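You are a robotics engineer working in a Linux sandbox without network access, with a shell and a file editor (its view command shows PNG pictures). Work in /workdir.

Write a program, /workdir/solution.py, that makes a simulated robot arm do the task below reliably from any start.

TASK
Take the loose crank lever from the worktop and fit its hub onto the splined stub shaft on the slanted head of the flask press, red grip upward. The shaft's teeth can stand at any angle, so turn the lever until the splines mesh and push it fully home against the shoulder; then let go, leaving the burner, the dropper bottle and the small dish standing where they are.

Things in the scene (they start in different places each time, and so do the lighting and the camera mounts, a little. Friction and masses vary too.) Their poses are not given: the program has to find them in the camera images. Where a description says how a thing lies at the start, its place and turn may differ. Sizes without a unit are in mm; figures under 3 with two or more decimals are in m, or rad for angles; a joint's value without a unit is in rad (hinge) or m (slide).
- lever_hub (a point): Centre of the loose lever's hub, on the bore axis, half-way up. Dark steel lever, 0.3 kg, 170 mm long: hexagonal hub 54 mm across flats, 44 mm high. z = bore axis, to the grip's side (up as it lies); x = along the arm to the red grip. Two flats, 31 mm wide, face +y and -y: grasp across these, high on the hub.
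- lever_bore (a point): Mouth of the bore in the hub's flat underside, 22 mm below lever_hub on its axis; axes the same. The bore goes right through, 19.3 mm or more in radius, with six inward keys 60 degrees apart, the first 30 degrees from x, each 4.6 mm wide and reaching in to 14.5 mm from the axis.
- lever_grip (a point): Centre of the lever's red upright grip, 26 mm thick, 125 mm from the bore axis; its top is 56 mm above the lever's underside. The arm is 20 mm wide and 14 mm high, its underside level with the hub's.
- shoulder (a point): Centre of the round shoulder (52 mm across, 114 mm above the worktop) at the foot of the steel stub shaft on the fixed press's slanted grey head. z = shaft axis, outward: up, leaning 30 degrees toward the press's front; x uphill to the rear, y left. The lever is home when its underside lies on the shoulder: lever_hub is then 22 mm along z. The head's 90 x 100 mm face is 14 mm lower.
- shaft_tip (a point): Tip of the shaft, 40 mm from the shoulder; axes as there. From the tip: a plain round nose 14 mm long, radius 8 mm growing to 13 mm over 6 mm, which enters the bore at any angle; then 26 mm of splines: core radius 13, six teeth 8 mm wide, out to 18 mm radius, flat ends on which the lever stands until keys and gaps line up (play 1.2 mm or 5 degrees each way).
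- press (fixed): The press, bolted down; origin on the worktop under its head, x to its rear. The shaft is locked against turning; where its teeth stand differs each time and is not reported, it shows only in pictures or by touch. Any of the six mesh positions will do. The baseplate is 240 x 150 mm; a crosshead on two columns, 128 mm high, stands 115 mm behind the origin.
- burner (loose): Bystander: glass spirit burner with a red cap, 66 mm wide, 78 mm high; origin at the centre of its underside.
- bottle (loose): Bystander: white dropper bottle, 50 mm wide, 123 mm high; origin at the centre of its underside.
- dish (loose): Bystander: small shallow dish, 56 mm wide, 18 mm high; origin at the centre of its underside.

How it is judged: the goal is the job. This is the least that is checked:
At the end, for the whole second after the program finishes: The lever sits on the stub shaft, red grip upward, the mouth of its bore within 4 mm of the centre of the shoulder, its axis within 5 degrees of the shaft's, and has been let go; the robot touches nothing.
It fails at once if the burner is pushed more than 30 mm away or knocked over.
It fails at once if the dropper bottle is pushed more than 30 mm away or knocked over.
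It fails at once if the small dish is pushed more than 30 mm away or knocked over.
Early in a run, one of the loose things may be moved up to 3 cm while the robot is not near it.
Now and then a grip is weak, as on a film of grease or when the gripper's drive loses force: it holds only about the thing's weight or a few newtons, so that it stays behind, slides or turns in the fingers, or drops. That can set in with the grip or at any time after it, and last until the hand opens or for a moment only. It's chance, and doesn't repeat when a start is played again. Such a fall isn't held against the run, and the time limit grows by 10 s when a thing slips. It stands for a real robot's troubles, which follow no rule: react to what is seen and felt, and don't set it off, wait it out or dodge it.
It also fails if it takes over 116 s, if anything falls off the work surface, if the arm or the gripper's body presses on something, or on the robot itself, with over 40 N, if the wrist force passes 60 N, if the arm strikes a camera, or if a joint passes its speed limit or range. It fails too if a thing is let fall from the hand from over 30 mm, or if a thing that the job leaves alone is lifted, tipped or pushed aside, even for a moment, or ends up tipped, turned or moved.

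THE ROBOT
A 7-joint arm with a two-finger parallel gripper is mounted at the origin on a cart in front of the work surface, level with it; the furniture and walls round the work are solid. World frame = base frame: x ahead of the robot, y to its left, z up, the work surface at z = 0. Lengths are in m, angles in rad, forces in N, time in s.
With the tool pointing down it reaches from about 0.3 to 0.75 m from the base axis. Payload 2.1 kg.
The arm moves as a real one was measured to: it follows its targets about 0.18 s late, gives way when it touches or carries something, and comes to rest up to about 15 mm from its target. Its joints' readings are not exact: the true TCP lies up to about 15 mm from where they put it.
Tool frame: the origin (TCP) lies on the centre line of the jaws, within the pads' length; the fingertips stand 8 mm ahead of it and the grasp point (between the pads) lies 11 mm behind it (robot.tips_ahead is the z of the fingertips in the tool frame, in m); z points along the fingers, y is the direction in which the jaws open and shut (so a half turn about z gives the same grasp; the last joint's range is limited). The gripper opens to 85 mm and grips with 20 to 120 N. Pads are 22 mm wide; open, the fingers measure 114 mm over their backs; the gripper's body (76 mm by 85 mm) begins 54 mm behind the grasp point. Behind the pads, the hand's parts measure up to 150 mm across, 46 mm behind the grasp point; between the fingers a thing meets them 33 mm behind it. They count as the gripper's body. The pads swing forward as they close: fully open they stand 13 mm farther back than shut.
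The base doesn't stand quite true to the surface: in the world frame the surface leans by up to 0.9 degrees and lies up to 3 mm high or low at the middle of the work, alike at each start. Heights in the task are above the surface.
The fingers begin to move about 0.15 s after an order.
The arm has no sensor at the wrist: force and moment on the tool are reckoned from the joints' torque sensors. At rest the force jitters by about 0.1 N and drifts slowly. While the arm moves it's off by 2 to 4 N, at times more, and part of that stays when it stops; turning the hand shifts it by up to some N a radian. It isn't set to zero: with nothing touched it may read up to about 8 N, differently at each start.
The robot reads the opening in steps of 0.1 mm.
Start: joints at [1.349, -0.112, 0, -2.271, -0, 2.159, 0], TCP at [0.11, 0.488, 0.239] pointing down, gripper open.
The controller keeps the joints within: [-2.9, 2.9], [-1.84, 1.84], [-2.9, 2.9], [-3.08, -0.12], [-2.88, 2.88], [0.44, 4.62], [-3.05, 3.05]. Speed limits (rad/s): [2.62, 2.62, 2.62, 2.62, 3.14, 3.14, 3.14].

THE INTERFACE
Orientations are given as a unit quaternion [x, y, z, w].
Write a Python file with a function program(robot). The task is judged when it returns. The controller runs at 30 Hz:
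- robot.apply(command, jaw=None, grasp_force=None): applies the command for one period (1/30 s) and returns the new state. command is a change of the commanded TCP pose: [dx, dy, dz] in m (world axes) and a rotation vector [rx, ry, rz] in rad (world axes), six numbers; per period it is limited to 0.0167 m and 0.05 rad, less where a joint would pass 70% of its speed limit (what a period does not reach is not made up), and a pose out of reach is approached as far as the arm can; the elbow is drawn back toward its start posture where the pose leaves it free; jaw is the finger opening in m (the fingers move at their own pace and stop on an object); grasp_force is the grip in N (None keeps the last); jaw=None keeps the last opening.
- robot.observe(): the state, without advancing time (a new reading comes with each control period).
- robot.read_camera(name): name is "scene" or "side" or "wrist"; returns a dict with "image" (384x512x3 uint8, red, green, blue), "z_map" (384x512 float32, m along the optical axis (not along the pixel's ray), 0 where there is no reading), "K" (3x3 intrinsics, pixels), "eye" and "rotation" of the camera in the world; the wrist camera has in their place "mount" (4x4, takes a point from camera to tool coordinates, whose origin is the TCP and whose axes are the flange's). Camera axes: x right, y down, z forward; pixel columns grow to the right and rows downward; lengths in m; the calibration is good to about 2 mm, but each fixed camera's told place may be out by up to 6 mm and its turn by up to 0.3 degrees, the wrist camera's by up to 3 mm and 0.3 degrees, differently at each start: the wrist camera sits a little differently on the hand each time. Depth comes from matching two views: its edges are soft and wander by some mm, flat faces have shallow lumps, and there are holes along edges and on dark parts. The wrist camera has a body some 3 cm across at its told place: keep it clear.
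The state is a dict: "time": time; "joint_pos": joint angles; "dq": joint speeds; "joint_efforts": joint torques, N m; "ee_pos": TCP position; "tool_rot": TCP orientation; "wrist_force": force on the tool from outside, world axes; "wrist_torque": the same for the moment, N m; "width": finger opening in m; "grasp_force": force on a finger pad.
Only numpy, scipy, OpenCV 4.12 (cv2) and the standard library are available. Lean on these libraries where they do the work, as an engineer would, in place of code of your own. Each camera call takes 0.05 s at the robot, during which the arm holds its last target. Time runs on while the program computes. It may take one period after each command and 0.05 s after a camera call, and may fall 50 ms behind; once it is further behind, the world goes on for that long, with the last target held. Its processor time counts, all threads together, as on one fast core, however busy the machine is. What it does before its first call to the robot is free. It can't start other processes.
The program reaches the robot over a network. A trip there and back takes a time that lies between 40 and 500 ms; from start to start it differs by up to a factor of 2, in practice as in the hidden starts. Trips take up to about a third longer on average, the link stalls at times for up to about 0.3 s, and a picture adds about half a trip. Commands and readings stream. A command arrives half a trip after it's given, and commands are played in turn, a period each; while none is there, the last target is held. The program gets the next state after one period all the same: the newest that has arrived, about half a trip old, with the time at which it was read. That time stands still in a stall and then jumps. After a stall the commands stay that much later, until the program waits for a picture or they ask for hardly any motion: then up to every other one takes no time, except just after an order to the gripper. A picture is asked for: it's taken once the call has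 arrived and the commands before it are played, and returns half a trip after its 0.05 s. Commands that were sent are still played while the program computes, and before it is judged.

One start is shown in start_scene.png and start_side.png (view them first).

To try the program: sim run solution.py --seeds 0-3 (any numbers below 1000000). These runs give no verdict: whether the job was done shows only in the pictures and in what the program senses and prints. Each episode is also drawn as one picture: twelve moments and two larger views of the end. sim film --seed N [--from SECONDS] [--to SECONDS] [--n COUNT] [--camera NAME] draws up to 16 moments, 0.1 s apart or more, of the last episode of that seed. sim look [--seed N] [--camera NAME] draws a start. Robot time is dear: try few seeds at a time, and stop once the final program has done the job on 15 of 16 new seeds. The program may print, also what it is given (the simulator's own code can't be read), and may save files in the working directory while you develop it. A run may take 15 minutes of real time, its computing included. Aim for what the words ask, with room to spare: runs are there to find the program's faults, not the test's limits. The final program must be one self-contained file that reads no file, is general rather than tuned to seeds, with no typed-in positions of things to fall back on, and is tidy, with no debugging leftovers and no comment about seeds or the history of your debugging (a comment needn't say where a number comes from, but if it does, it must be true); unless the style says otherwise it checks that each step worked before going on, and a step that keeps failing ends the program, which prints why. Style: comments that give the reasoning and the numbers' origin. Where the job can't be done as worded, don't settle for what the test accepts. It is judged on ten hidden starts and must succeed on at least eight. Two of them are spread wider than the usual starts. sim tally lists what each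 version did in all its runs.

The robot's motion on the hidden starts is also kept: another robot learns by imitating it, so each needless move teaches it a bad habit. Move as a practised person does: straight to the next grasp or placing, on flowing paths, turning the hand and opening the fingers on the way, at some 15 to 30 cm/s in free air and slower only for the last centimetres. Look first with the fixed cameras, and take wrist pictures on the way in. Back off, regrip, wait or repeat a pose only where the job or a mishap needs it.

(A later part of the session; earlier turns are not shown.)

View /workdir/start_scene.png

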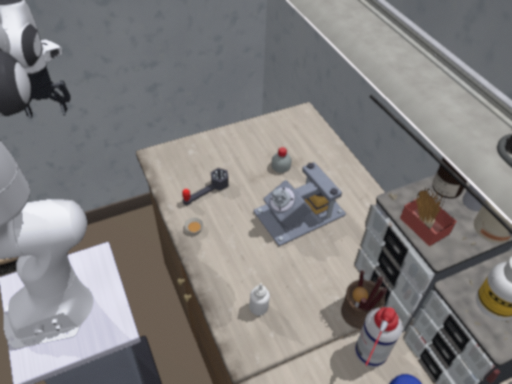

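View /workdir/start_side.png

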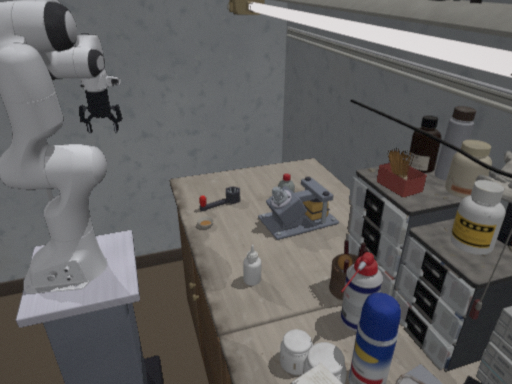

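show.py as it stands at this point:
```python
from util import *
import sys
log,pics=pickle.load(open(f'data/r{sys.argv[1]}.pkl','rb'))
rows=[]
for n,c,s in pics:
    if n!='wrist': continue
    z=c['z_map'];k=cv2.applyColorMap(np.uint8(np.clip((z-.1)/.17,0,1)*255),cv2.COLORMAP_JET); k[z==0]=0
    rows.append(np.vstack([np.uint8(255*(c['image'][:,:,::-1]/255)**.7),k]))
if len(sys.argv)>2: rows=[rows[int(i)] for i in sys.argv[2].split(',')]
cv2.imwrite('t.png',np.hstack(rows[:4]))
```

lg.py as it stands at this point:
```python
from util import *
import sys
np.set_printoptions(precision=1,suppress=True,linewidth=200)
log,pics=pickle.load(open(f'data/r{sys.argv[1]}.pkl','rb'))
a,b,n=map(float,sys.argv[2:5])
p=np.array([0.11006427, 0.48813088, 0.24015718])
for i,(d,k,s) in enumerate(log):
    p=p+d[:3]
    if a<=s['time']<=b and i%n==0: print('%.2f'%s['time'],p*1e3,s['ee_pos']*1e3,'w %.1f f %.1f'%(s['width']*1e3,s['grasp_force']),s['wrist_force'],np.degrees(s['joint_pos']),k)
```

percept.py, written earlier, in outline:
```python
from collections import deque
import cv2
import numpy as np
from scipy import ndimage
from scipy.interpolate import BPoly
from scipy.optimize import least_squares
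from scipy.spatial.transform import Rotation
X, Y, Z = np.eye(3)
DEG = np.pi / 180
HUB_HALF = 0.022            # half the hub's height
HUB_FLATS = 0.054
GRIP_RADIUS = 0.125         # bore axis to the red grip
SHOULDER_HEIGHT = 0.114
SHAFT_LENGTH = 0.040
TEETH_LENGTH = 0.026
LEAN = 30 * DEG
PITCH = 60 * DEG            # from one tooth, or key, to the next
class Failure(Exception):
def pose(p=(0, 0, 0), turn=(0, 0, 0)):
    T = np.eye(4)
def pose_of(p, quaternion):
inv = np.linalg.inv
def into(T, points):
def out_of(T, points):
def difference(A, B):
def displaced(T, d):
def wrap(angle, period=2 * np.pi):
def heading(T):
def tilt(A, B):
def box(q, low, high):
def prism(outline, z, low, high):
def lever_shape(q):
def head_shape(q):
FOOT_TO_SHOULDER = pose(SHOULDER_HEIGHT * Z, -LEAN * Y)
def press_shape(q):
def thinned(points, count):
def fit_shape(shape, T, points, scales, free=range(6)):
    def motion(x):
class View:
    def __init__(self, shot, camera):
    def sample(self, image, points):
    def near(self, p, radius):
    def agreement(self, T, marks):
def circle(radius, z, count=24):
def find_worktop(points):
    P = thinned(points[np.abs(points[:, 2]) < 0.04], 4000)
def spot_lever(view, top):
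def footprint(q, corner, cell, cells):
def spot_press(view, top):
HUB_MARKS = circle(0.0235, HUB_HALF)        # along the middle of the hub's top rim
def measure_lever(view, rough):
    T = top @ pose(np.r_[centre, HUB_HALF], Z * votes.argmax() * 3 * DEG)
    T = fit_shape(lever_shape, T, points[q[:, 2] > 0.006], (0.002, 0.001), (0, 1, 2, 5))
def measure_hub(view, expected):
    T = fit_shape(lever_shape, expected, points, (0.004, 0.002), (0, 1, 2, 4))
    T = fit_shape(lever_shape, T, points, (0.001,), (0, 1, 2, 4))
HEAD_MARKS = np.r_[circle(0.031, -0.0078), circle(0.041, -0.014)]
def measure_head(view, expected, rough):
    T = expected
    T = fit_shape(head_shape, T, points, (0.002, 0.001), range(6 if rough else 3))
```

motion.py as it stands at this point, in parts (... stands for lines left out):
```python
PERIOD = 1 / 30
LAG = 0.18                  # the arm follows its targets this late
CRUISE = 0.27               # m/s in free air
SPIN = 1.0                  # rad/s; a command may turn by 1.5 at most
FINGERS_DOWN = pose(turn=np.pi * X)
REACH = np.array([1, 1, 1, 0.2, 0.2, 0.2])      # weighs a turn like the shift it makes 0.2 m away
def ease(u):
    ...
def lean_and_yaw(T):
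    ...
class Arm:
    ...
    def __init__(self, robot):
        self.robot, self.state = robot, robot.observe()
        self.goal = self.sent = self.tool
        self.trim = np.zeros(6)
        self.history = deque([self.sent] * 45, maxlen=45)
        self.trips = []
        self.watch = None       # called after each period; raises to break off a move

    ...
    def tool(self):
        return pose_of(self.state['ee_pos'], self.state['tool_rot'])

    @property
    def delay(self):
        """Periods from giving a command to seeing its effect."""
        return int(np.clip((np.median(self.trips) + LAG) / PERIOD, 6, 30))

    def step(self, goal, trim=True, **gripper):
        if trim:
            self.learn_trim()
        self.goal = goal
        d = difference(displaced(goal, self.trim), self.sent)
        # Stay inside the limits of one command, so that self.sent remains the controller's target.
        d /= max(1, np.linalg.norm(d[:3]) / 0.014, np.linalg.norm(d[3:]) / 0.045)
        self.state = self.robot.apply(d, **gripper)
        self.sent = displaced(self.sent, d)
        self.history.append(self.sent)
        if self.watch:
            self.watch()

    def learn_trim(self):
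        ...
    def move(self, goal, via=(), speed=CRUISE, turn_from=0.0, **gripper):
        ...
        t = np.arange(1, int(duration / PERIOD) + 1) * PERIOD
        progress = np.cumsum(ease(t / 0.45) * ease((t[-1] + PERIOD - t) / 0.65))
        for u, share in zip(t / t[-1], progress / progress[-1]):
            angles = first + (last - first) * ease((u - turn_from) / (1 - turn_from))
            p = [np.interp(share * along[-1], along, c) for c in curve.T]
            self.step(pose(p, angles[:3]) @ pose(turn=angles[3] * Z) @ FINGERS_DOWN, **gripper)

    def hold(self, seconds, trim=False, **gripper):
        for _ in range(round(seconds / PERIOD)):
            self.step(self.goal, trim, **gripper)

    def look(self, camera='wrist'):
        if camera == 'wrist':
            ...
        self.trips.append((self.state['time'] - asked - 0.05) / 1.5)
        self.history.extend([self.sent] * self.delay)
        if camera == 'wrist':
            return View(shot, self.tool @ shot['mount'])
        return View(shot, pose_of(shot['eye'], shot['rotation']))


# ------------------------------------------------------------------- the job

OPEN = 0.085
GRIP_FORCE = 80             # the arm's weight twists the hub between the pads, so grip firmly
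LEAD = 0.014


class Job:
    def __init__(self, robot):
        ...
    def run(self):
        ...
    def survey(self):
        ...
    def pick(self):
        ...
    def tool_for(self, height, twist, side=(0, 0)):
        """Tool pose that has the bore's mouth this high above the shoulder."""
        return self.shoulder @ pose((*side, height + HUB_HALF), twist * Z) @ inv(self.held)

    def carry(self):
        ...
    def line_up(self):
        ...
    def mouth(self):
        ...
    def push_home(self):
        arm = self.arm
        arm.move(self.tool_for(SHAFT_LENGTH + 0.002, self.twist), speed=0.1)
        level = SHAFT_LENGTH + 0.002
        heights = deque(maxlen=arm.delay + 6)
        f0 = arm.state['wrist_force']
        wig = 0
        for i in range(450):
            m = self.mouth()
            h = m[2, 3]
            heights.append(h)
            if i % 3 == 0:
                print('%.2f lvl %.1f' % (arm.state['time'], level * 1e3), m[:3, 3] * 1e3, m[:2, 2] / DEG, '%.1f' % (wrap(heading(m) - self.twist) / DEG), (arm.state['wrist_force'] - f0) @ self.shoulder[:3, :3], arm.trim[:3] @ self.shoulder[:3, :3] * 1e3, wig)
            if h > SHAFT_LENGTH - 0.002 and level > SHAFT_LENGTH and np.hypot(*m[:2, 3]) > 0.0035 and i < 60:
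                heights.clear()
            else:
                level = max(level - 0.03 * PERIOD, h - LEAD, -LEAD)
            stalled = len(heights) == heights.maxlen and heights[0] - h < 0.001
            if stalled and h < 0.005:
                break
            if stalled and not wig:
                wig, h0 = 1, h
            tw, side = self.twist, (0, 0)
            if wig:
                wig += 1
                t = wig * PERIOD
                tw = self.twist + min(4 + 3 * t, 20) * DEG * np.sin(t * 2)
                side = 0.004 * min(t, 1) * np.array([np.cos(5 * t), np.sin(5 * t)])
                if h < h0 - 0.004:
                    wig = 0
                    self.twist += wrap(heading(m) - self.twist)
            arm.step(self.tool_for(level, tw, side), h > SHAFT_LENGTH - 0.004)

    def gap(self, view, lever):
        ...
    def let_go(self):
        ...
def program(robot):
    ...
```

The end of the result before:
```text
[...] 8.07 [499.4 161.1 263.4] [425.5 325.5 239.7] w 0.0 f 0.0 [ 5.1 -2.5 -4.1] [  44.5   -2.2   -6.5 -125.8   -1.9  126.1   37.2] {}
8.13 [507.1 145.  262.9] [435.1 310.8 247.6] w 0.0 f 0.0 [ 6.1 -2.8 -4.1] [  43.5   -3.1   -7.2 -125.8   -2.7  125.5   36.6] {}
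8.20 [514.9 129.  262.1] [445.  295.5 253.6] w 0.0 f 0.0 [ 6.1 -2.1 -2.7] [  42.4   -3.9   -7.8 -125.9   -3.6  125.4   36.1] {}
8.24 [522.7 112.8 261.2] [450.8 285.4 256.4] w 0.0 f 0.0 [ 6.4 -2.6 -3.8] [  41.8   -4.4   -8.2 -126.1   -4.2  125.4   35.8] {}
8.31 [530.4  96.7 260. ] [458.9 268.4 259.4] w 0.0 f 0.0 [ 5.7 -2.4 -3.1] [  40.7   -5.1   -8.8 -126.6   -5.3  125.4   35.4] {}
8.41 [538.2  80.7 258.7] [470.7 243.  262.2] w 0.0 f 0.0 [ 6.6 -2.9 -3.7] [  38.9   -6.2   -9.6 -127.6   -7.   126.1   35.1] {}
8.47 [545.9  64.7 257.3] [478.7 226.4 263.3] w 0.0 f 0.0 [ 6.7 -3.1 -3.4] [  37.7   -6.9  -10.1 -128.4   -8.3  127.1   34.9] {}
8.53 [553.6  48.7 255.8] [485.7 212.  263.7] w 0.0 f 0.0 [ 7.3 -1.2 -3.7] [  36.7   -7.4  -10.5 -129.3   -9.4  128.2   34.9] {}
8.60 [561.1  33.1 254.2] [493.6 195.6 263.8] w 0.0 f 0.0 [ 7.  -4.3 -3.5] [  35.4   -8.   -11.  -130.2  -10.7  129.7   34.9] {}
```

```bash
cd /workdir; python3 - <<'E'
s=open('motion.py').read()
s=s[:s.index('# ------------------------------------------------------------------- the job')]
s=s.replace('''    def step(self, goal, trim=True, **gripper):
        if trim:
            self.learn_trim()
        self.goal = goal
''','''    def step(self, goal, trim=True, **gripper):
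        if trim:
            self.learn_trim()
        self.motion, self.goal = difference(goal, self.goal), goal
''').replace("        self.trim = np.zeros(6)\n","        self.trim, self.motion = np.zeros(6), np.zeros(6)\n")
s=s.replace('''    def hold(self''','''    def brake(self):
        """Run a move that was broken off smoothly to a stop."""
        for _ in range(8):
            self.step(displaced(self.goal, 0.65 * self.motion), False)

    def hold(self''')
open('motion.py','w').write(s)
E
cat > job.py <<'E'
# ------------------------------------------------------------------- the job

OPEN = 0.085
GRIP_FORCE = 80             # the lever's overhang twists the hub between the pads, so grip firmly
LEAD = 0.018                # the arm yields about 1 mm per N (measured): this lead pushes with some 20 N
HOVER = SHAFT_LENGTH + 0.008
HOME_GAP = 0.0025
TRIES = 4


class Mishap(Exception):
    """The lever is not in the hand as it should be; it has to be picked up anew."""


class Job:
    def __init__(self, robot):
        self.arm = Arm(robot)
        self.weak = 0           # periods for which the grip has been weak

    def run(self):
        self.survey()
        for _ in range(TRIES):
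            try:
                self.pick()
                self.carry()
                self.line_up()
                self.seat()
                self.let_go()
                return
            except Mishap as what:
                print('Mishap:', what)
                self.recover()
        raise Failure(f'the lever was not fitted in {TRIES} tries')

    def survey(self):
        view = self.arm.look('scene')
        top = find_worktop(view.near(0.55 * X, 0.45))
        self.shoulder, s = spot_press(view, top)
        self.lever, s2 = spot_lever(view, top)
        flipped = abs(wrap(heading(self.lever) - 30 * DEG)) > 100 * DEG
        self.grasp = pose(turn=np.pi * flipped * Z) @ FINGERS_DOWN
        self.bearing = 135 * DEG * flipped

    def holding(self):
        return abs(self.arm.state['width'] - HUB_FLATS) < 0.005

    def watch_grip(self):
        self.weak = self.weak + 1 if self.arm.state['grasp_force'] < GRIP_FORCE / 3 else 0
        if not self.holding():
            raise Mishap('the lever left the fingers')
        if self.weak >= 3:
            raise Mishap('the grip went weak')

    def close(self):
        arm = self.arm
        widths = deque(maxlen=4)
        for _ in range(arm.delay + 40):
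            arm.step(arm.goal, False, jaw=0.0, grasp_force=GRIP_FORCE)
            widths.append(arm.state['width'])
            if max(widths) < HUB_FLATS + 0.005 and np.ptp(widths) < 0.0005 and len(widths) == widths.maxlen:
                break
        if not self.holding():
            raise Mishap('the fingers missed the hub')
        self.held = inv(self.grasp)

    def open(self, width=OPEN):
        arm = self.arm
        for _ in range(arm.delay + 40):
            arm.step(arm.goal, False, jaw=width)
            if arm.state['width'] > HUB_FLATS + 0.006:
                return
        raise Failure('the fingers do not open')

    def pick(self):
        arm = self.arm
        above = self.lever @ pose(0.065 * Z) @ self.grasp
        arm.move(above, [above[:3, 3] + 0.1 * Z], jaw=OPEN)
        self.lever = measure_lever(arm.look(), self.lever)
        goal = self.lever @ self.grasp
        arm.move(goal, [goal[:3, 3] + 0.05 * Z], speed=0.1)
        self.close()

    def recover(self):
        arm = self.arm
        arm.watch = None
        arm.brake()
        arm.hold(arm.delay * PERIOD)
        if self.holding():
            goal = self.lever @ self.grasp
            arm.move(goal, [goal[:3, 3] + 0.1 * Z], speed=0.1, grasp_force=20)
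        self.open()

    def tool_for(self, height, twist, side=(0, 0)):
        """Tool pose that has the bore's mouth this high above the shoulder."""
        return self.shoulder @ pose((*side, height + HUB_HALF), twist * Z) @ inv(self.held)

    def mouth(self):
        """Pose of the bore's mouth in the shoulder's frame, by the arm's readings."""
        return inv(self.shoulder) @ self.arm.tool @ self.held @ pose(-HUB_HALF * Z)

    def carry(self):
        arm = self.arm
        arm.watch, self.weak = self.watch_grip, 0
        goal = self.tool_for(SHAFT_LENGTH + 0.055, self.bearing, (0.055, 0))
        start = arm.goal[:3, 3]
        arm.move(goal, [start + 0.2 * Z, start + 0.27 * Z], turn_from=0.3)

    def refresh(self, view, rough=False):
        arm = self.arm
        hub, a = measure_hub(view, arm.tool @ self.held)
        self.held = inv(arm.tool) @ hub
        old = self.shoulder
        self.shoulder, b = measure_head(view, self.shoulder, rough)
        print('%.1f held %.2f' % (arm.state['time'], a), difference(self.grasp @ self.held, np.eye(4)) / np.repeat([1e-3, DEG], 3), 'head %.2f' % b, into(old, self.shoulder[:3, 3]) * 1e3, 'mouth', self.mouth()[:3, 3] * 1e3, self.mouth()[:2, 2] / DEG)

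    def line_up(self):
        arm = self.arm
        view = arm.look()
        self.refresh(view, True)
        tooth, b = measure_teeth(view, self.shoulder)
        print('tooth', tooth / DEG, b)
        # The first key lies half a pitch from the arm, so the arm must point along a tooth.
        self.twist = self.bearing + wrap(tooth - self.bearing, PITCH)
        goal = self.tool_for(HOVER, self.twist)
        arm.move(goal, [goal[:3, 3] + 0.035 * self.shoulder[:3, 2]], speed=0.1)
        self.refresh(arm.look())
        arm.watch = None

    def seat(self):
        self.push_home()
        self.refresh(self.arm.look())

    def push_home(self):
        arm = self.arm
        arm.move(self.tool_for(SHAFT_LENGTH + 0.002, self.twist), speed=0.1)
        level = SHAFT_LENGTH + 0.002
        heights = deque(maxlen=arm.delay + 6)
        f0 = arm.state['wrist_force']
        wig = 0
        for i in range(450):
            m = self.mouth()
            h = m[2, 3]
            heights.append(h)
            if i % 5 == 0:
                print('%.2f lvl %.1f' % (arm.state['time'], level * 1e3), m[:3, 3] * 1e3, m[:2, 2] / DEG, '%.1f' % (wrap(heading(m) - self.twist) / DEG), (arm.state['wrist_force'] - f0) @ self.shoulder[:3, :3], arm.trim[:3] @ self.shoulder[:3, :3] * 1e3, wig)
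            if h > SHAFT_LENGTH - 0.002 and level > SHAFT_LENGTH and np.hypot(*m[:2, 3]) > 0.0035 and i < 60:
                heights.clear()
            else:
                level = max(level - 0.03 * PERIOD, h - LEAD, -LEAD)
            stalled = len(heights) == heights.maxlen and heights[0] - h < 0.001
            if stalled and (h < 0.005 or h > 0.035):
                break
            if stalled and not wig:
                wig, h0 = 1, h
            tw, side = self.twist, (0, 0)
            if wig:
                wig += 1
                t = wig * PERIOD
                tw = self.twist + min(4 + 3 * t, 20) * DEG * np.sin(t * 2)
                side = 0.004 * min(t, 1) * np.array([np.cos(5 * t), np.sin(5 * t)])
                if h < h0 - 0.004:
                    wig = 0
                    self.twist += wrap(heading(m) - self.twist)
            arm.step(self.tool_for(level, tw, side), h > SHAFT_LENGTH - 0.004 and level > 0.025)

    def let_go(self):
        arm = self.arm
        hub = arm.tool @ self.held
        arm.move(self.tool_for(0, self.twist))
        self.open()
        arm.move(arm.goal @ pose(-0.07 * Z), speed=0.15)
        view = arm.look()
        head, b = measure_head(view, self.shoulder, True)
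        hub, a = measure_hub(view, head @ inv(self.shoulder) @ hub)
        hub = fit_shape(lever_shape, hub, view.near(hub[:3, 3], .16), (.002, .001))
        print('end', a, b, into(head, out_of(hub, -HUB_HALF * Z)) * 1e3, (inv(head) @ hub)[:2, 2] / DEG)


def program(robot):
    try:
        Job(robot).run()
    except Failure as why:
        print('Stopped:', why)
E
cat percept.py motion.py job.py rec.py > dev.py; sim run dev.py --seeds 0,4
```

```text
seed 0: ran (23.77 s, 0.78 s of it while the program computed)
  peaks (forces smoothed over 0.04 s; joint_speed as a share of its limit): {'wrist_N': 23.82, 'joint_speed': 0.23}
  printed:
    10.0 held 1.00 [-0.12  2.06 -2.61  0.   -0.05 -0.  ] head 0.92 [11.47  0.73  0.59] mouth [39.93  0.5  86.57] [ 2.58 -0.2 ]
    tooth 15.477840285249313 0.6249225955462783
    12.5 held 1.00 [-0.18  2.2  -2.57 -0.   -0.01 -0.  ] head 0.62 [-3.72  4.82  0.74] mouth [-2.52 -5.28 49.26] [0.09 0.05]
    13.15 lvl 42.0 [-2.56 -5.41 49.24] [0.1  0.06] -0.7 [0. 0. 0.] [ 9.05 -0.59  3.75] 0
    13.28 lvl 42.0 [-2.44 -5.13 49.31] [0.07 0.03] -0.6 [-0.51 -1.45 -0.21] [ 9.42 -0.57  3.63] 0
    13.48 lvl 42.0 [-3.44 -3.56 48.53] [ 0.03 -0.02] 0.2 [-0.97 -0.59  0.53] [ 9.91 -0.93  3.57] 0
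    13.65 lvl 42.0 [-4.78 -2.42 46.4 ] [ 0.07 -0.06] 1.0 [-0.68 -1.92 -0.88] [11.27 -1.08  3.27] 0
    13.83 lvl 42.0 [-4.72 -1.96 44.84] [ 0.1  -0.08] 1.2 [-0.24 -0.68 -0.16] [12.29 -0.67  2.87] 0
    14.02 lvl 42.0 [-3.87 -1.93 44.65] [ 0.06 -0.08] 1.2 [-1.01  0.11  0.24] [12.63  0.07  2.24] 0
    14.18 lvl 42.0 [-2.93 -2.38 44.77] [-0.01 -0.05] 1.2 [-0.79 -0.38  0.39] [12.66  0.65  1.72] 0
    14.31 lvl 40.0 [-1.87 -2.71 44.74] [-0.08 -0.03] 1.1 [-1.57 -0.13  0.14] [12.55  1.04  1.35] 0
    14.49 lvl 35.0 [-0.64 -2.6  44.34] [-0.14 -0.03] 1.1 [-0.97 -0.8  -0.29] [12.31  1.27  1.15] 0
    14.66 lvl 30.0 [-0.33 -1.96 43.63] [-0.11 -0.05] 1.1 [-1.44 -0.71 -1.03] [12.29  1.31  1.13] 0
    14.84 lvl 25.0 [-0.37 -1.07 42.89] [-0.07 -0.08] 0.9 [-1.02 -0.85 -0.17] [12.5   1.26  1.19] 0
    15.02 lvl 23.3 [-0.71 -1.01 40.48] [0.01 0.02] 0.8 [-0.59 -0.31  0.23] [12.5   1.26  1.19] 0
    15.17 lvl 19.4 [-1.27 -0.57 36.43] [0.08 0.06] 0.7 [-1.29 -1.21  0.93] [12.5   1.26  1.19] 0
    15.32 lvl 14.4 [-1.78  0.36 31.43] [0.16 0.05] 0.6 [-0.6  -0.41  0.53] [12.5   1.26  1.19] 0
    15.51 lvl 9.4 [-1.54  0.73 26.54] [0.21 0.08] 0.4 [-1.03 -0.71  0.38] [12.5   1.26  1.19] 0
    15.67 lvl 6.4 [-1.1   0.55 23.92] [0.17 0.07] 0.4 [-0.2   0.23 -0.8 ] [12.5   1.26  1.19] 0
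    15.82 lvl 3.6 [-0.83 -0.55 20.83] [0.11 0.09] 0.3 [-1.64 -0.35  0.56] [12.5   1.26  1.19] 0
    15.90 lvl 1.9 [-0.72 -1.32 19.  ] [0.08 0.11] 0.3 [-1.1   0.63  0.63] [12.5   1.26  1.19] 0
    16.09 lvl -2.8 [-1.03 -1.52 13.47] [0.07 0.04] 0.3 [-1.04  0.85  0.59] [12.5   1.26  1.19] 0
    16.31 lvl -7.8 [-1.19 -1.38  7.92] [0.12 0.02] 0.2 [-1.23 -0.63  1.04] [12.5   1.26  1.19] 0
    16.49 lvl -11.7 [-0.88 -1.22  4.86] [0.11 0.02] 0.2 [-0.59  0.37 -0.45] [12.5   1.26  1.19] 0
    16.66 lvl -14.8 [-0.96 -1.18  2.68] [0.12 0.03] 0.2 [-1.4   0.33  0.58] [12.5   1.26  1.19] 0
    16.82 lvl -17.7 [-0.74 -1.03  0.28] [ 0.02 -0.02] 0.2 [-5.48 -1.22  7.51] [12.5   1.26  1.19] 0
    17.02 lvl -17.7 [-0.89 -1.03  0.27] [-0.18 -0.  ] 0.3 [-4.06 -1.9  11.38] [12.5   1.26  1.19] 0
    17.18 lvl -17.7 [-0.78 -0.97  0.28] [-0.3   0.02] 0.3 [-5.58 -1.86 15.05] [12.5   1.26  1.19] 0
    17.31 lvl -17.7 [-0.68 -0.95  0.29] [-0.35  0.05] 0.4 [-6.94 -2.39 17.55] [12.5   1.26  1.19] 0
    17.52 lvl -17.7 [-0.58 -0.87  0.27] [-0.4   0.12] 0.5 [-8.66 -3.91 19.44] [12.5   1.26  1.19] 0
    18.7 held 1.00 [-0.26  2.13 -2.51 -0.    0.48 -0.  ] head 0.52 [-2.35  0.47 -0.09] mouth [ 1.56 -1.25  0.49] [-0.15  0.34]
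    end 1.0 0.5 [-1.69 -0.5   0.25] [0.13 0.05]
    saved 4
seed 4: stopped at 18.57 s: the force at the wrist passed 60 N (18.57 s, 0.47 s of it while the program computed)
  peaks (forces smoothed over 0.04 s; joint_speed as a share of its limit): {'wrist_N': 61.69, 'joint_speed': 0.31}
  printed:
    10.8 held 0.91 [-1.62 -1.28 -2.19 -0.    0.5   0.  ] head 0.55 [16.54 -1.22 -1.54] mouth [37.48 -0.98 79.11] [ 2.96 -0.24]
    tooth -2.733874626855684 0.49080771422088004
    13.4 held 0.91 [-1.67 -1.27 -2.22 -0.    0.42  0.  ] head 0.43 [-1.58  5.51  0.78] mouth [-3.89 -6.24 54.7 ] [-0.04 -0.36]
    14.10 lvl 42.0 [-3.76 -6.28 54.75] [-0.06 -0.36] -0.1 [0. 0. 0.] [9.71 1.38 6.6 ] 0
    14.26 lvl 42.0 [-3.58 -6.32 54.5 ] [-0.13 -0.27] -0.1 [-0.18  0.65 -0.81] [10.02  1.45  6.16] 0
    14.43 lvl 42.0 [-4.14 -5.54 53.17] [-0.17 -0.17] -0.2 [ 0.64 -0.65 -0.6 ] [10.23  1.36  6.16] 0
    14.60 lvl 42.0 [-6.04 -3.14 50.01] [-0.18 -0.07] -0.2 [ 0.94 -1.72 -0.81] [11.06  0.81  6.54] 0
    14.75 lvl 42.0 [-7.38 -1.2  47.22] [-0.1  -0.03] -0.2 [ 0.09 -1.58 -1.21] [12.79  0.18  6.54] 0
    14.90 lvl 42.0 [-7.08 -0.85 45.7 ] [-0.07  0.01] -0.2 [-0.13 -0.95 -0.73] [14.31  0.25  6.04] 0
    15.08 lvl 42.0 [-6.3  -1.2  45.13] [-0.08  0.06] -0.2 [-0.1  -2.19 -1.12] [15.09  1.01  5.13] 0
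    15.28 lvl 42.0 [-5.63 -1.15 45.24] [-0.13  0.05] -0.2 [-0.41 -1.5  -1.94] [15.43  1.64  4.35] 0
    15.43 lvl 42.0 [-4.48 -1.07 45.51] [-0.23  0.04] -0.2 [-0.68 -0.79 -0.17] [15.67  1.81  3.85] 0
    15.57 lvl 40.0 [-2.82 -0.84 45.7 ] [-0.34  0.02] -0.2 [-0.71 -0.86 -1.32] [15.6   1.68  3.49] 0
    15.73 lvl 35.0 [-1.41 -0.5  45.42] [-0.4  -0.03] -0.2 [-0.85 -0.73 -1.06] [15.52  1.34  3.25] 0
    15.92 lvl 30.0 [-0.83 -0.32 44.46] [-0.33 -0.05] -0.3 [-0.67 -0.77 -0.63] [15.53  1.08  3.15] 0
    16.06 lvl 26.1 [-0.69 -0.03 43.7 ] [-0.27 -0.04] -0.2 [-1.   -0.89 -0.85] [15.62  1.04  3.2 ] 0
    16.27 lvl 25.1 [-0.55  0.23 42.85] [-0.19 -0.03] -0.2 [-2.37 -1.72 -1.09] [15.77  1.09  3.3 ] 0
    16.42 lvl 23.2 [-0.97 -0.52 40.54] [-0.03  0.14] -0.1 [-0.46 -0.86  0.7 ] [15.77  1.09  3.3 ] 0
    16.57 lvl 19.3 [-1.26 -1.28 36.23] [0.1  0.21] -0.1 [-0.16  1.01 -1.  ] [15.77  1.09  3.3 ] 0
    16.77 lvl 14.3 [-1.1  -1.08 30.05] [0.15 0.17] 0.1 [-0.41 -0.94 -0.62] [15.77  1.09  3.3 ] 0
    16.93 lvl 9.3 [-1.11 -1.12 26.67] [0.24 0.12] 0.2 [-0.86 -1.03 -0.01] [15.77  1.09  3.3 ] 0
    17.10 lvl 7.4 [-0.56 -1.09 25.1 ] [0.21 0.14] 0.2 [-0.8   0.08  0.29] [15.77  1.09  3.3 ] 0
    17.27 lvl 6.3 [ 0.25 -0.96 24.03] [-0.05  0.27] 0.3 [-5.37 -1.74 15.37] [15.77  1.09  3.3 ] 0
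    17.39 lvl 5.4 [ 0.02 -0.49 22.84] [-0.24  0.48] 0.5 [ 0.35  0.69 -0.09] [15.77  1.09  3.3 ] 0
    17.48 lvl 2.2 [-1.07  0.15 20.18] [-0.1   0.55] 0.5 [ 0.28  0.68 -0.75] [15.77  1.09  3.3 ] 0
    17.62 lvl -1.4 [-1.25  0.29 14.43] [0.03 0.48] 0.5 [-0.8   0.94 -0.62] [15.77  1.09  3.3 ] 0
    17.83 lvl -6.4 [-1.29  0.54  8.96] [0.16 0.26] 0.4 [-0.19  0.58  0.18] [15.77  1.09  3.3 ] 0
    18.09 lvl -11.2 [-1.35  0.61  6.61] [0.19 0.25] 0.4 [-0.01 -0.3  -0.55] [15.77  1.09  3.3 ] 0
    18.23 lvl -12.7 [-1.43  0.84  5.15] [0.19 0.32] 0.1 [ 0.03 -0.31 -0.87] [15.77  1.09  3.3 ] 0
seed 0 drawn, picture: /workdir/pics/film_6_0.png
seed 4 drawn, picture: /workdir/pics/film_6_4.png
2 run
```

```bash
cd /workdir; python3 show.py 4 1,2,3,4; python3 lg.py 4 16.4 19.5 3
```

View /workdir/t.png

View /workdir/pics/film_6_4.png

```text
16.40 [610.2 -23.3 140.2] [590.  -21.9 147.9] w 52.4 f 89.2 [ 4.8 -2.8 -3.3] [   0.3    7.5   -7.3 -139.7  -50.2  176.1   36.4] {}
16.56 [611.1 -23.6 138.6] [591.2 -22.2 146. ] w 52.4 f 89.2 [ 6.2 -2.2 -3.3] [   0.9    7.9   -8.  -139.4  -50.5  176.3   36.7] {}
16.66 [611.7 -23.7 137.5] [591.8 -22.3 144.8] w 52.4 f 89.2 [ 5.  -1.9 -3.3] [   1.3    8.2   -8.5 -139.3  -50.7  176.5   37. ] {}
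16.75 [612.5 -23.9 136.2] [592.5 -22.5 143.3] w 52.4 f 89.2 [ 4.9 -1.9 -3.3] [   1.7    8.5   -9.  -139.1  -51.   176.6   37.3] {}
16.88 [613.1 -24.1 135. ] [593.  -22.5 142.8] w 52.4 f 90.1 [ 1.2 -2.4  1.5] [   2.4    8.7   -9.8 -139.   -51.7  176.9   37.8] {}
16.98 [613.1 -24.1 135. ] [593.  -22.4 142.7] w 52.4 f 90.3 [-2.2 -2.4  4.2] [   3.     8.7  -10.4 -139.   -52.   177.1   38.2] {}
17.08 [613.1 -24.1 135. ] [593.  -22.4 142.7] w 52.4 f 90.6 [-4.  -1.8  6.2] [   3.6    8.8  -11.  -139.   -52.4  177.2   38.5] {}
17.18 [613.2 -24.1 135. ] [593.  -22.4 142.8] w 52.4 f 91.0 [-6.1 -1.6  7.1] [   4.2    8.8  -11.7 -139.   -52.5  177.3   38.7] {}
17.25 [613.2 -24.1 135. ] [593.1 -22.4 142.8] w 52.4 f 91.2 [-7.6 -1.7  7.9] [   4.5    8.8  -12.  -139.   -52.6  177.4   38.8] {}
17.34 [613.1 -24.1 135. ] [593.1 -22.4 142.8] w 52.4 f 91.4 [-9.1 -1.8  9. ] [   5.     8.8  -12.5 -139.   -52.6  177.4   38.8] {}
17.48 [613.2 -24.1 135. ] [593.2 -22.2 142.8] w 52.4 f 91.6 [-11.2  -2.6   9.6] [   5.8    8.8  -13.3 -139.   -52.6  177.5   38.8] {}
17.57 [613.2 -24.1 135. ] [593.2 -22.2 142.8] w 52.4 f 91.7 [-11.8  -2.5   9.2] [   6.2    8.9  -13.7 -139.   -52.6  177.5   38.8] {}
17.68 [613.2 -24.1 135. ] [593.2 -22.1 142.8] w 52.4 f 91.7 [-12.2  -2.4   8.9] [   6.6    8.9  -14.1 -139.   -52.6  177.5   38.8] {}
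17.77 [613.2 -24.1 135. ] [593.2 -22.1 142.8] w 52.4 f 91.7 [-12.2  -1.7   9.1] [   7.     8.9  -14.5 -139.   -52.6  177.6   38.8] {}
17.82 [613.2 -24.1 135. ] [593.2 -22.1 142.8] w 52.4 f 91.7 [-12.3  -1.6   9.2] [   7.2    8.9  -14.7 -139.   -52.6  177.6   38.8] {}
18.68 [614.8 -24.4 132.4] [593.2 -22.  142.9] w 52.4 f 91.7 [-11.   -1.8  10.2] [  10.     9.   -17.5 -139.1  -52.4  178.    38.8] {}
18.77 [615.3 -24.4 131.2] [593.2 -22.  142.9] w 52.4 f 91.7 [-11.1  -1.8  10. ] [  10.     9.   -17.5 -139.1  -52.4  178.    38.8] {}
18.91 [613.8 -23.8 132.7] [593.2 -22.  142.9] w 52.4 f 91.7 [-10.9  -1.9  10.1] [  10.1    9.   -17.5 -139.1  -52.4  178.    38.8] {}
19.01 [611.8 -23.1 135.1] [593.2 -22.  142.9] w 52.4 f 91.7 [-11.   -1.9  10. ] [  10.1    9.   -17.5 -139.1  -52.4  178.    38.8] {}
19.12 [610.7 -22.7 136.4] [593.2 -22.  142.9] w 52.4 f 91.7 [-10.9  -2.   10.1] [  10.1    9.   -17.5 -139.1  -52.4  178.    38.8] {}
19.23 [610.7 -22.6 136.3] [593.2 -22.  142.8] w 52.4 f 91.9 [-11.9  -1.7  11.6] [  10.1    9.   -17.5 -139.1  -52.4  178.    38.8] {}
19.32 [610.8 -22.6 136. ] [593.2 -22.  142.8] w 52.4 f 92.2 [-14.3  -1.8  12.7] [  10.1    9.   -17.6 -139.2  -52.   178.1   38.8] {'jaw': 0.085}
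19.38 [610.8 -22.6 136. ] [593.2 -21.9 142.7] w 52.4 f 92.2 [-14.5  -2.1  11.9] [  10.1    9.   -17.6 -139.2  -51.8  178.1   38.8] {'jaw': 0.085}
19.48 [610.8 -22.6 136. ] [593.1 -21.9 142.7] w 52.4 f 92.1 [-12.7  -1.6  12.3] [  10.3    9.   -17.8 -139.3  -51.4  178.2   38.8] {'jaw': 0.085}
```

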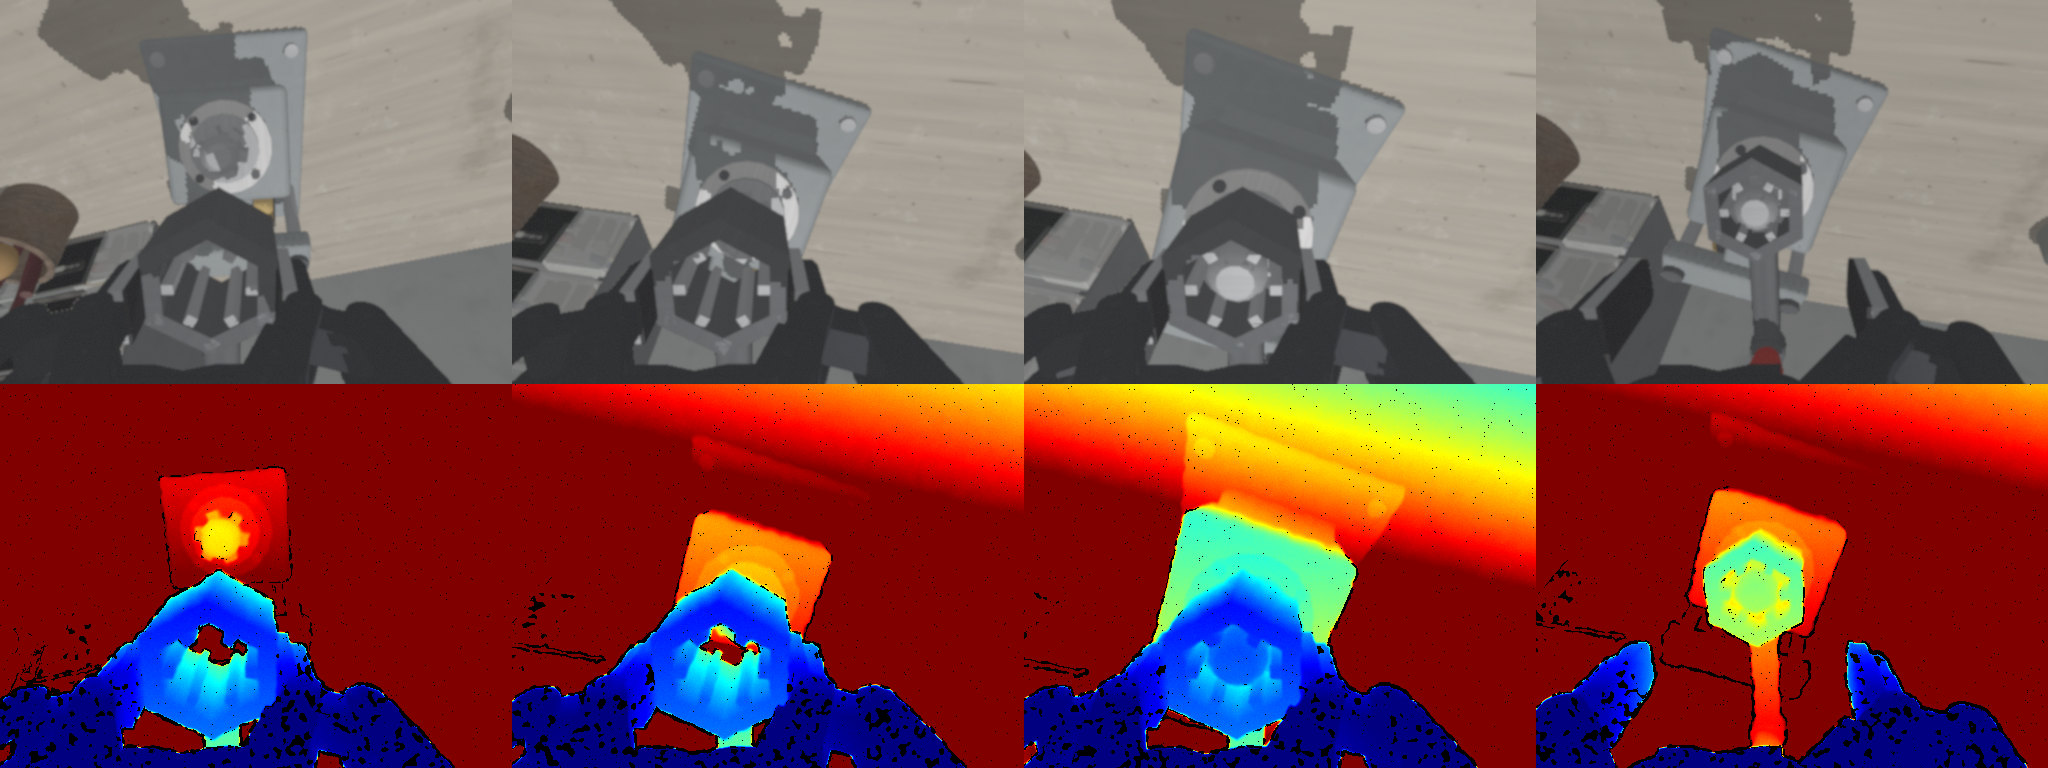

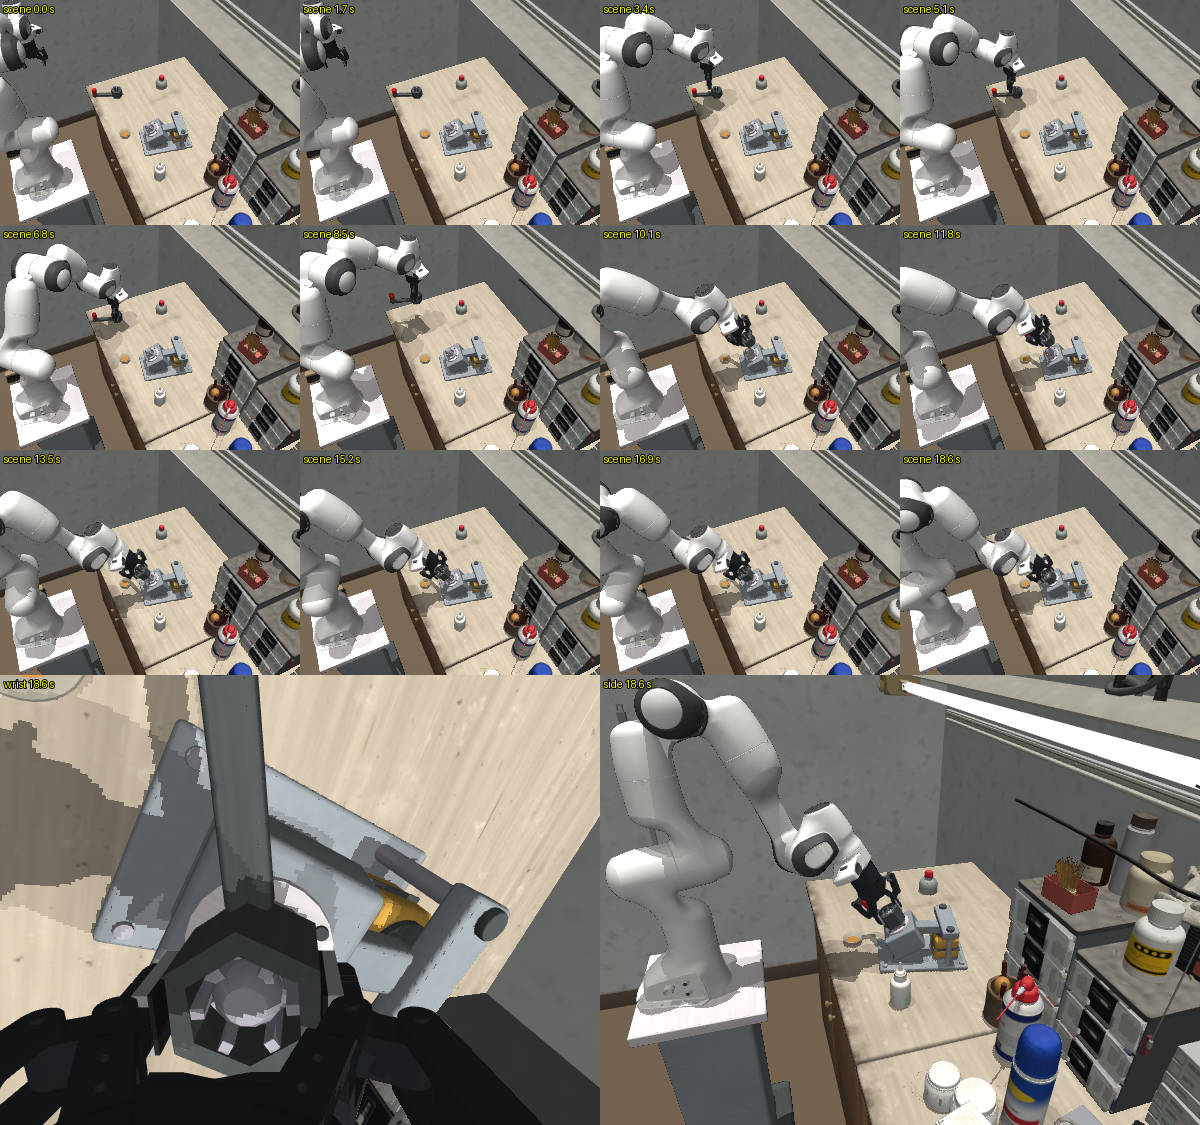

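```bash
cd /workdir; cat > kin.py <<'E'
from percept import *
A=[0,0,0,.0825,-.0825,0,.088];D=[.333,0,.316,0,.384,0,0];AL=np.array([0,-1,1,1,-1,1,1])*np.pi/2
Q0=np.array([1.349,-0.112,0,-2.271,0,2.159,0]);TOOL=np.eye(4)
def fk(q):
    T=np.eye(4);zs=[];ps=[]
    for a,d,al,t in zip(A,D,AL,q):
        ca,sa,c,s=np.cos(al),np.sin(al),np.cos(t),np.sin(t)
        T=T@np.array([[c,-s,0,a],[s*ca,c*ca,-sa,-sa*d],[s*sa,c*sa,ca,ca*d],[0,0,0,1]]);zs.append(T[:3,2]);ps.append(T[:3,3])
    T=T@TOOL;zs=np.array(zs)
    return T,np.r_[np.cross(zs,T[:3,3]-np.array(ps)).T,zs.T]
TOOL=pose((0,0,.107+.1555))
if __name__=='__main__':
    import pickle
    np.set_printoptions(precision=1,suppress=True,linewidth=200)
    log,_=pickle.load(open('data/r4.pkl','rb'))
    TOOL=np.eye(4)
    for d,k,s in log[::150]: print(difference(inv(fk(s['joint_pos'])[0])@pose_of(s['ee_pos'],s['tool_rot']),np.eye(4))*1e3)
    TOOL=inv(fk(s['joint_pos'])[0])@pose_of(s['ee_pos'],s['tool_rot'])
    for d,k,s in log[::12]:
        q=s['joint_pos'];J=fk(q)[1];U,S,V=np.linalg.svd(J);n=V[-1]*np.sign(V[-1]@(Q0-q))
        print('%.1f'%s['time'],np.degrees(q),'smin %.3f'%S[-1],'null rate %.1f pull %.1f'%(np.degrees(n@s['dq']),np.degrees(n@(Q0-q))),n)
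E
python3 kin.py
```

```text
[  0.   -0.  272.4   0.   -0.    0. ]
[ -0.   -0.  272.4   0.   -0.    0. ]
[  0.   -0.  272.4   0.    0.    0. ]
[  0.   -0.  272.4   0.    0.    0. ]
0.8 [  77.3   -6.4    0.  -130.1   -0.   123.7   -0. ] smin 0.211 null rate 0.0 pull 0.0 [-0.7 -0.   0.7 -0.   0.1  0.  -0.1]
1.2 [  77.3   -6.4    0.  -130.1    0.   123.7   -0. ] smin 0.211 null rate 0.0 pull 0.0 [ 0.7  0.  -0.7 -0.  -0.1  0.   0.1]
1.6 [  76.9   -6.4   -0.6 -130.1   -0.   123.7    0.5] smin 0.211 null rate -0.5 pull 0.2 [-0.7  0.   0.7 -0.   0.1  0.  -0.1]
2.0 [  70.2   -6.4   -6.1 -132.4   -0.   125.6    4.4] smin 0.212 null rate -2.7 pull 0.4 [ 0.7 -0.  -0.7  0.  -0.1 -0.   0.1]
2.4 [  63.4   -3.3  -10.4 -133.4   -0.   129.9   12.7] smin 0.210 null rate -4.3 pull 2.0 [ 0.7 -0.  -0.7  0.  -0.1 -0.   0. ]
2.8 [  57.5    4.5  -13.  -133.4    2.   137.4   20.8] smin 0.206 null rate -6.9 pull 5.7 [ 0.7  0.  -0.7  0.   0.1 -0.  -0.1]
4.0 [  54.4   10.8  -10.9 -133.     4.1  143.    29.5] smin 0.208 null rate -0.1 pull 11.7 [ 0.7  0.  -0.7  0.   0.2 -0.  -0.2]
4.4 [  54.3   10.8  -10.8 -132.9    4.1  143.    29.7] smin 0.208 null rate -3.4 pull 11.9 [ 0.7  0.  -0.7  0.   0.2 -0.  -0.2]
4.8 [  53.5   12.1   -9.5 -132.     4.1  143.8   31.3] smin 0.209 null rate -4.6 pull 13.9 [ 0.7  0.  -0.7  0.   0.2 -0.  -0.2]
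5.2 [  52.8   18.1   -8.1 -130.6    4.1  148.8   34.5] smin 0.210 null rate -4.1 pull 17.9 [ 0.6  0.  -0.6  0.   0.4 -0.  -0.3]
5.5 [  52.2   20.9   -7.3 -130.1    4.1  151.2   36.3] smin 0.210 null rate -3.1 pull 20.1 [ 0.6  0.  -0.6  0.   0.4 -0.  -0.3]
5.9 [  51.5   20.8   -6.6 -129.9    4.1  151.2   36.7] smin 0.211 null rate -2.2 pull 21.1 [ 0.6  0.  -0.6  0.   0.4 -0.  -0.3]
6.3 [  50.7   21.    -5.9 -129.7    4.1  151.3   36.9] smin 0.211 null rate -2.1 pull 22.2 [ 0.6  0.  -0.6  0.   0.4 -0.  -0.3]
6.8 [  50.    21.    -5.2 -129.7    4.   151.3   37. ] smin 0.211 null rate -1.9 pull 23.1 [ 0.6  0.  -0.6  0.   0.4 -0.  -0.3]
7.2 [  49.9   17.    -5.1 -128.7    2.5  146.3   38.1] smin 0.209 null rate -3.3 pull 22.5 [ 0.7  0.  -0.6  0.   0.3 -0.  -0.2]
7.6 [  48.2    4.9   -5.1 -126.5    0.7  132.5   38.3] smin 0.205 null rate -5.6 pull 18.9 [ 0.7  0.  -0.7  0.   0.1 -0.  -0.1]
8.0 [  42.5   -3.5   -8.2 -126.3   -3.7  125.7   35.7] smin 0.204 null rate -4.4 pull 17.3 [ 0.7 -0.  -0.7  0.  -0.1 -0.   0. ]
8.4 [  35.4   -7.4  -11.4 -130.8  -10.7  130.4   34.7] smin 0.206 null rate -7.0 pull 17.5 [ 0.7 -0.  -0.7  0.  -0.1 -0.   0.1]
8.8 [  27.1   -8.7  -14.1 -135.9  -17.5  141.9   34.7] smin 0.203 null rate -8.7 pull 18.8 [ 0.7 -0.  -0.7  0.  -0.2 -0.   0.1]
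9.2 [  19.6   -7.7  -16.9 -138.7  -20.7  153.2   33.1] smin 0.178 null rate -10.4 pull 20.8 [ 0.7 -0.  -0.7  0.  -0.2 -0.   0.1]
10.5 [  12.3   -4.7  -14.4 -139.1  -21.5  160.9   32.2] smin 0.150 null rate -0.0 pull 29.6 [ 0.7 -0.  -0.7  0.  -0.1 -0.   0.1]
10.9 [  11.8   -4.7  -13.9 -139.2  -21.6  161.2   31.8] smin 0.149 null rate -6.4 pull 30.2 [ 0.7 -0.  -0.7  0.  -0.1 -0.   0.1]
11.3 [   9.    -4.7  -11.8 -142.2  -26.4  165.    29.8] smin 0.130 null rate -8.5 pull 32.6 [ 0.7 -0.  -0.7  0.  -0.2 -0.   0.1]
11.7 [   4.7   -2.8   -9.4 -145.2  -36.9  170.7   29.5] smin 0.091 null rate -7.2 pull 39.1 [ 0.7 -0.  -0.7  0.  -0.1 -0.   0.1]
12.9 [   1.4   -1.2   -6.9 -145.2  -40.1  172.6   27.8] smin 0.078 null rate -0.2 pull 46.3 [ 0.7 -0.  -0.7  0.  -0.  -0.   0. ]
13.2 [   1.3   -1.2   -6.8 -145.2  -40.1  172.7   27.7] smin 0.078 null rate -2.3 pull 46.4 [ 0.7 -0.  -0.7  0.  -0.  -0.   0. ]
13.7 [   0.4   -0.7   -5.9 -145.1  -41.6  173.1   27.7] smin 0.075 null rate -2.3 pull 48.8 [ 0.7 -0.  -0.7  0.  -0.  -0.   0. ]
14.1 [  -0.2   -0.2   -5.2 -144.8  -41.7  173.2   27.7] smin 0.074 null rate -1.9 pull 50.6 [ 0.7  0.  -0.7  0.  -0.  -0.   0. ]
14.5 [  -0.7   -0.1   -4.8 -144.4  -41.7  173.2   27.7] smin 0.074 null rate -1.3 pull 51.6 [ 0.7  0.  -0.7  0.  -0.  -0.   0. ]
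14.9 [  -0.9    0.3   -4.5 -144.1  -41.8  173.2   28.1] smin 0.074 null rate -0.6 pull 52.8 [ 0.7 -0.  -0.7 -0.   0.   0.  -0. ]
15.3 [  -1.2    2.2   -4.5 -143.   -44.2  173.7   30.7] smin 0.072 null rate -1.6 pull 56.8 [ 0.7 -0.  -0.7 -0.   0.1  0.  -0.1]
15.7 [  -1.2    4.    -4.8 -141.8  -46.4  174.4   32.9] smin 0.069 null rate -0.4 pull 60.3 [ 0.7 -0.  -0.7 -0.   0.1  0.  -0.1]
16.0 [  -1.2    5.3   -5.5 -141.   -48.3  175.1   34.5] smin 0.067 null rate 1.2 pull 62.3 [ 0.7 -0.  -0.7 -0.   0.2  0.  -0.1]
16.4 [   0.3    7.5   -7.3 -139.7  -50.2  176.1   36.4] smin 0.065 null rate 4.2 pull 64.0 [ 0.7  0.  -0.7 -0.   0.3  0.1 -0.2]
16.9 [   2.4    8.7   -9.8 -139.   -51.7  176.9   37.8] smin 0.063 null rate 5.5 pull 63.4 [ 0.7  0.  -0.6 -0.   0.3  0.1 -0.2]
17.2 [   4.5    8.8  -12.  -139.   -52.6  177.4   38.8] smin 0.061 null rate 6.9 pull 61.2 [ 0.7  0.  -0.6 -0.   0.3  0.1 -0.2]
17.7 [   6.6    8.9  -14.1 -139.   -52.6  177.5   38.8] smin 0.061 null rate 5.3 pull 58.7 [ 0.7  0.  -0.6 -0.1  0.3  0.1 -0.2]
18.8 [  10.     9.   -17.5 -139.1  -52.4  178.    38.8] smin 0.060 null rate 0.4 pull 55.2 [ 0.6  0.  -0.6 -0.1  0.3  0.1 -0.3]
19.2 [  10.1    9.   -17.5 -139.1  -52.4  178.    38.8] smin 0.060 null rate 0.6 pull 55.2 [ 0.6  0.  -0.6 -0.1  0.3  0.1 -0.3]
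19.6 [  10.9    9.   -18.3 -139.4  -50.8  178.2   38.8] smin 0.060 null rate 6.1 pull 54.9 [ 0.6  0.  -0.6 -0.1  0.4  0.1 -0.3]
20.0 [  12.2    9.6  -19.5 -139.2  -49.5  178.9   38.4] smin 0.059 null rate 8.2 pull 55.2 [ 0.6  0.  -0.6 -0.1  0.4  0.1 -0.3]
20.4 [  13.7   11.6  -21.1 -138.1  -47.5  180.1   37.2] smin 0.059 null rate 6.7 pull 57.3 [ 0.6  0.  -0.5 -0.1  0.5  0.1 -0.4]
20.8 [  15.1   11.5  -22.3 -138.1  -46.5  180.2   35.7] smin 0.059 null rate 4.3 pull 55.3 [ 0.6  0.  -0.5 -0.1  0.5  0.1 -0.4]
21.2 [  15.6    4.   -21.5 -140.7  -45.   175.4   32.7] smin 0.070 null rate -2.0 pull 37.7 [ 0.7  0.  -0.7 -0.   0.2  0.  -0.1]
```

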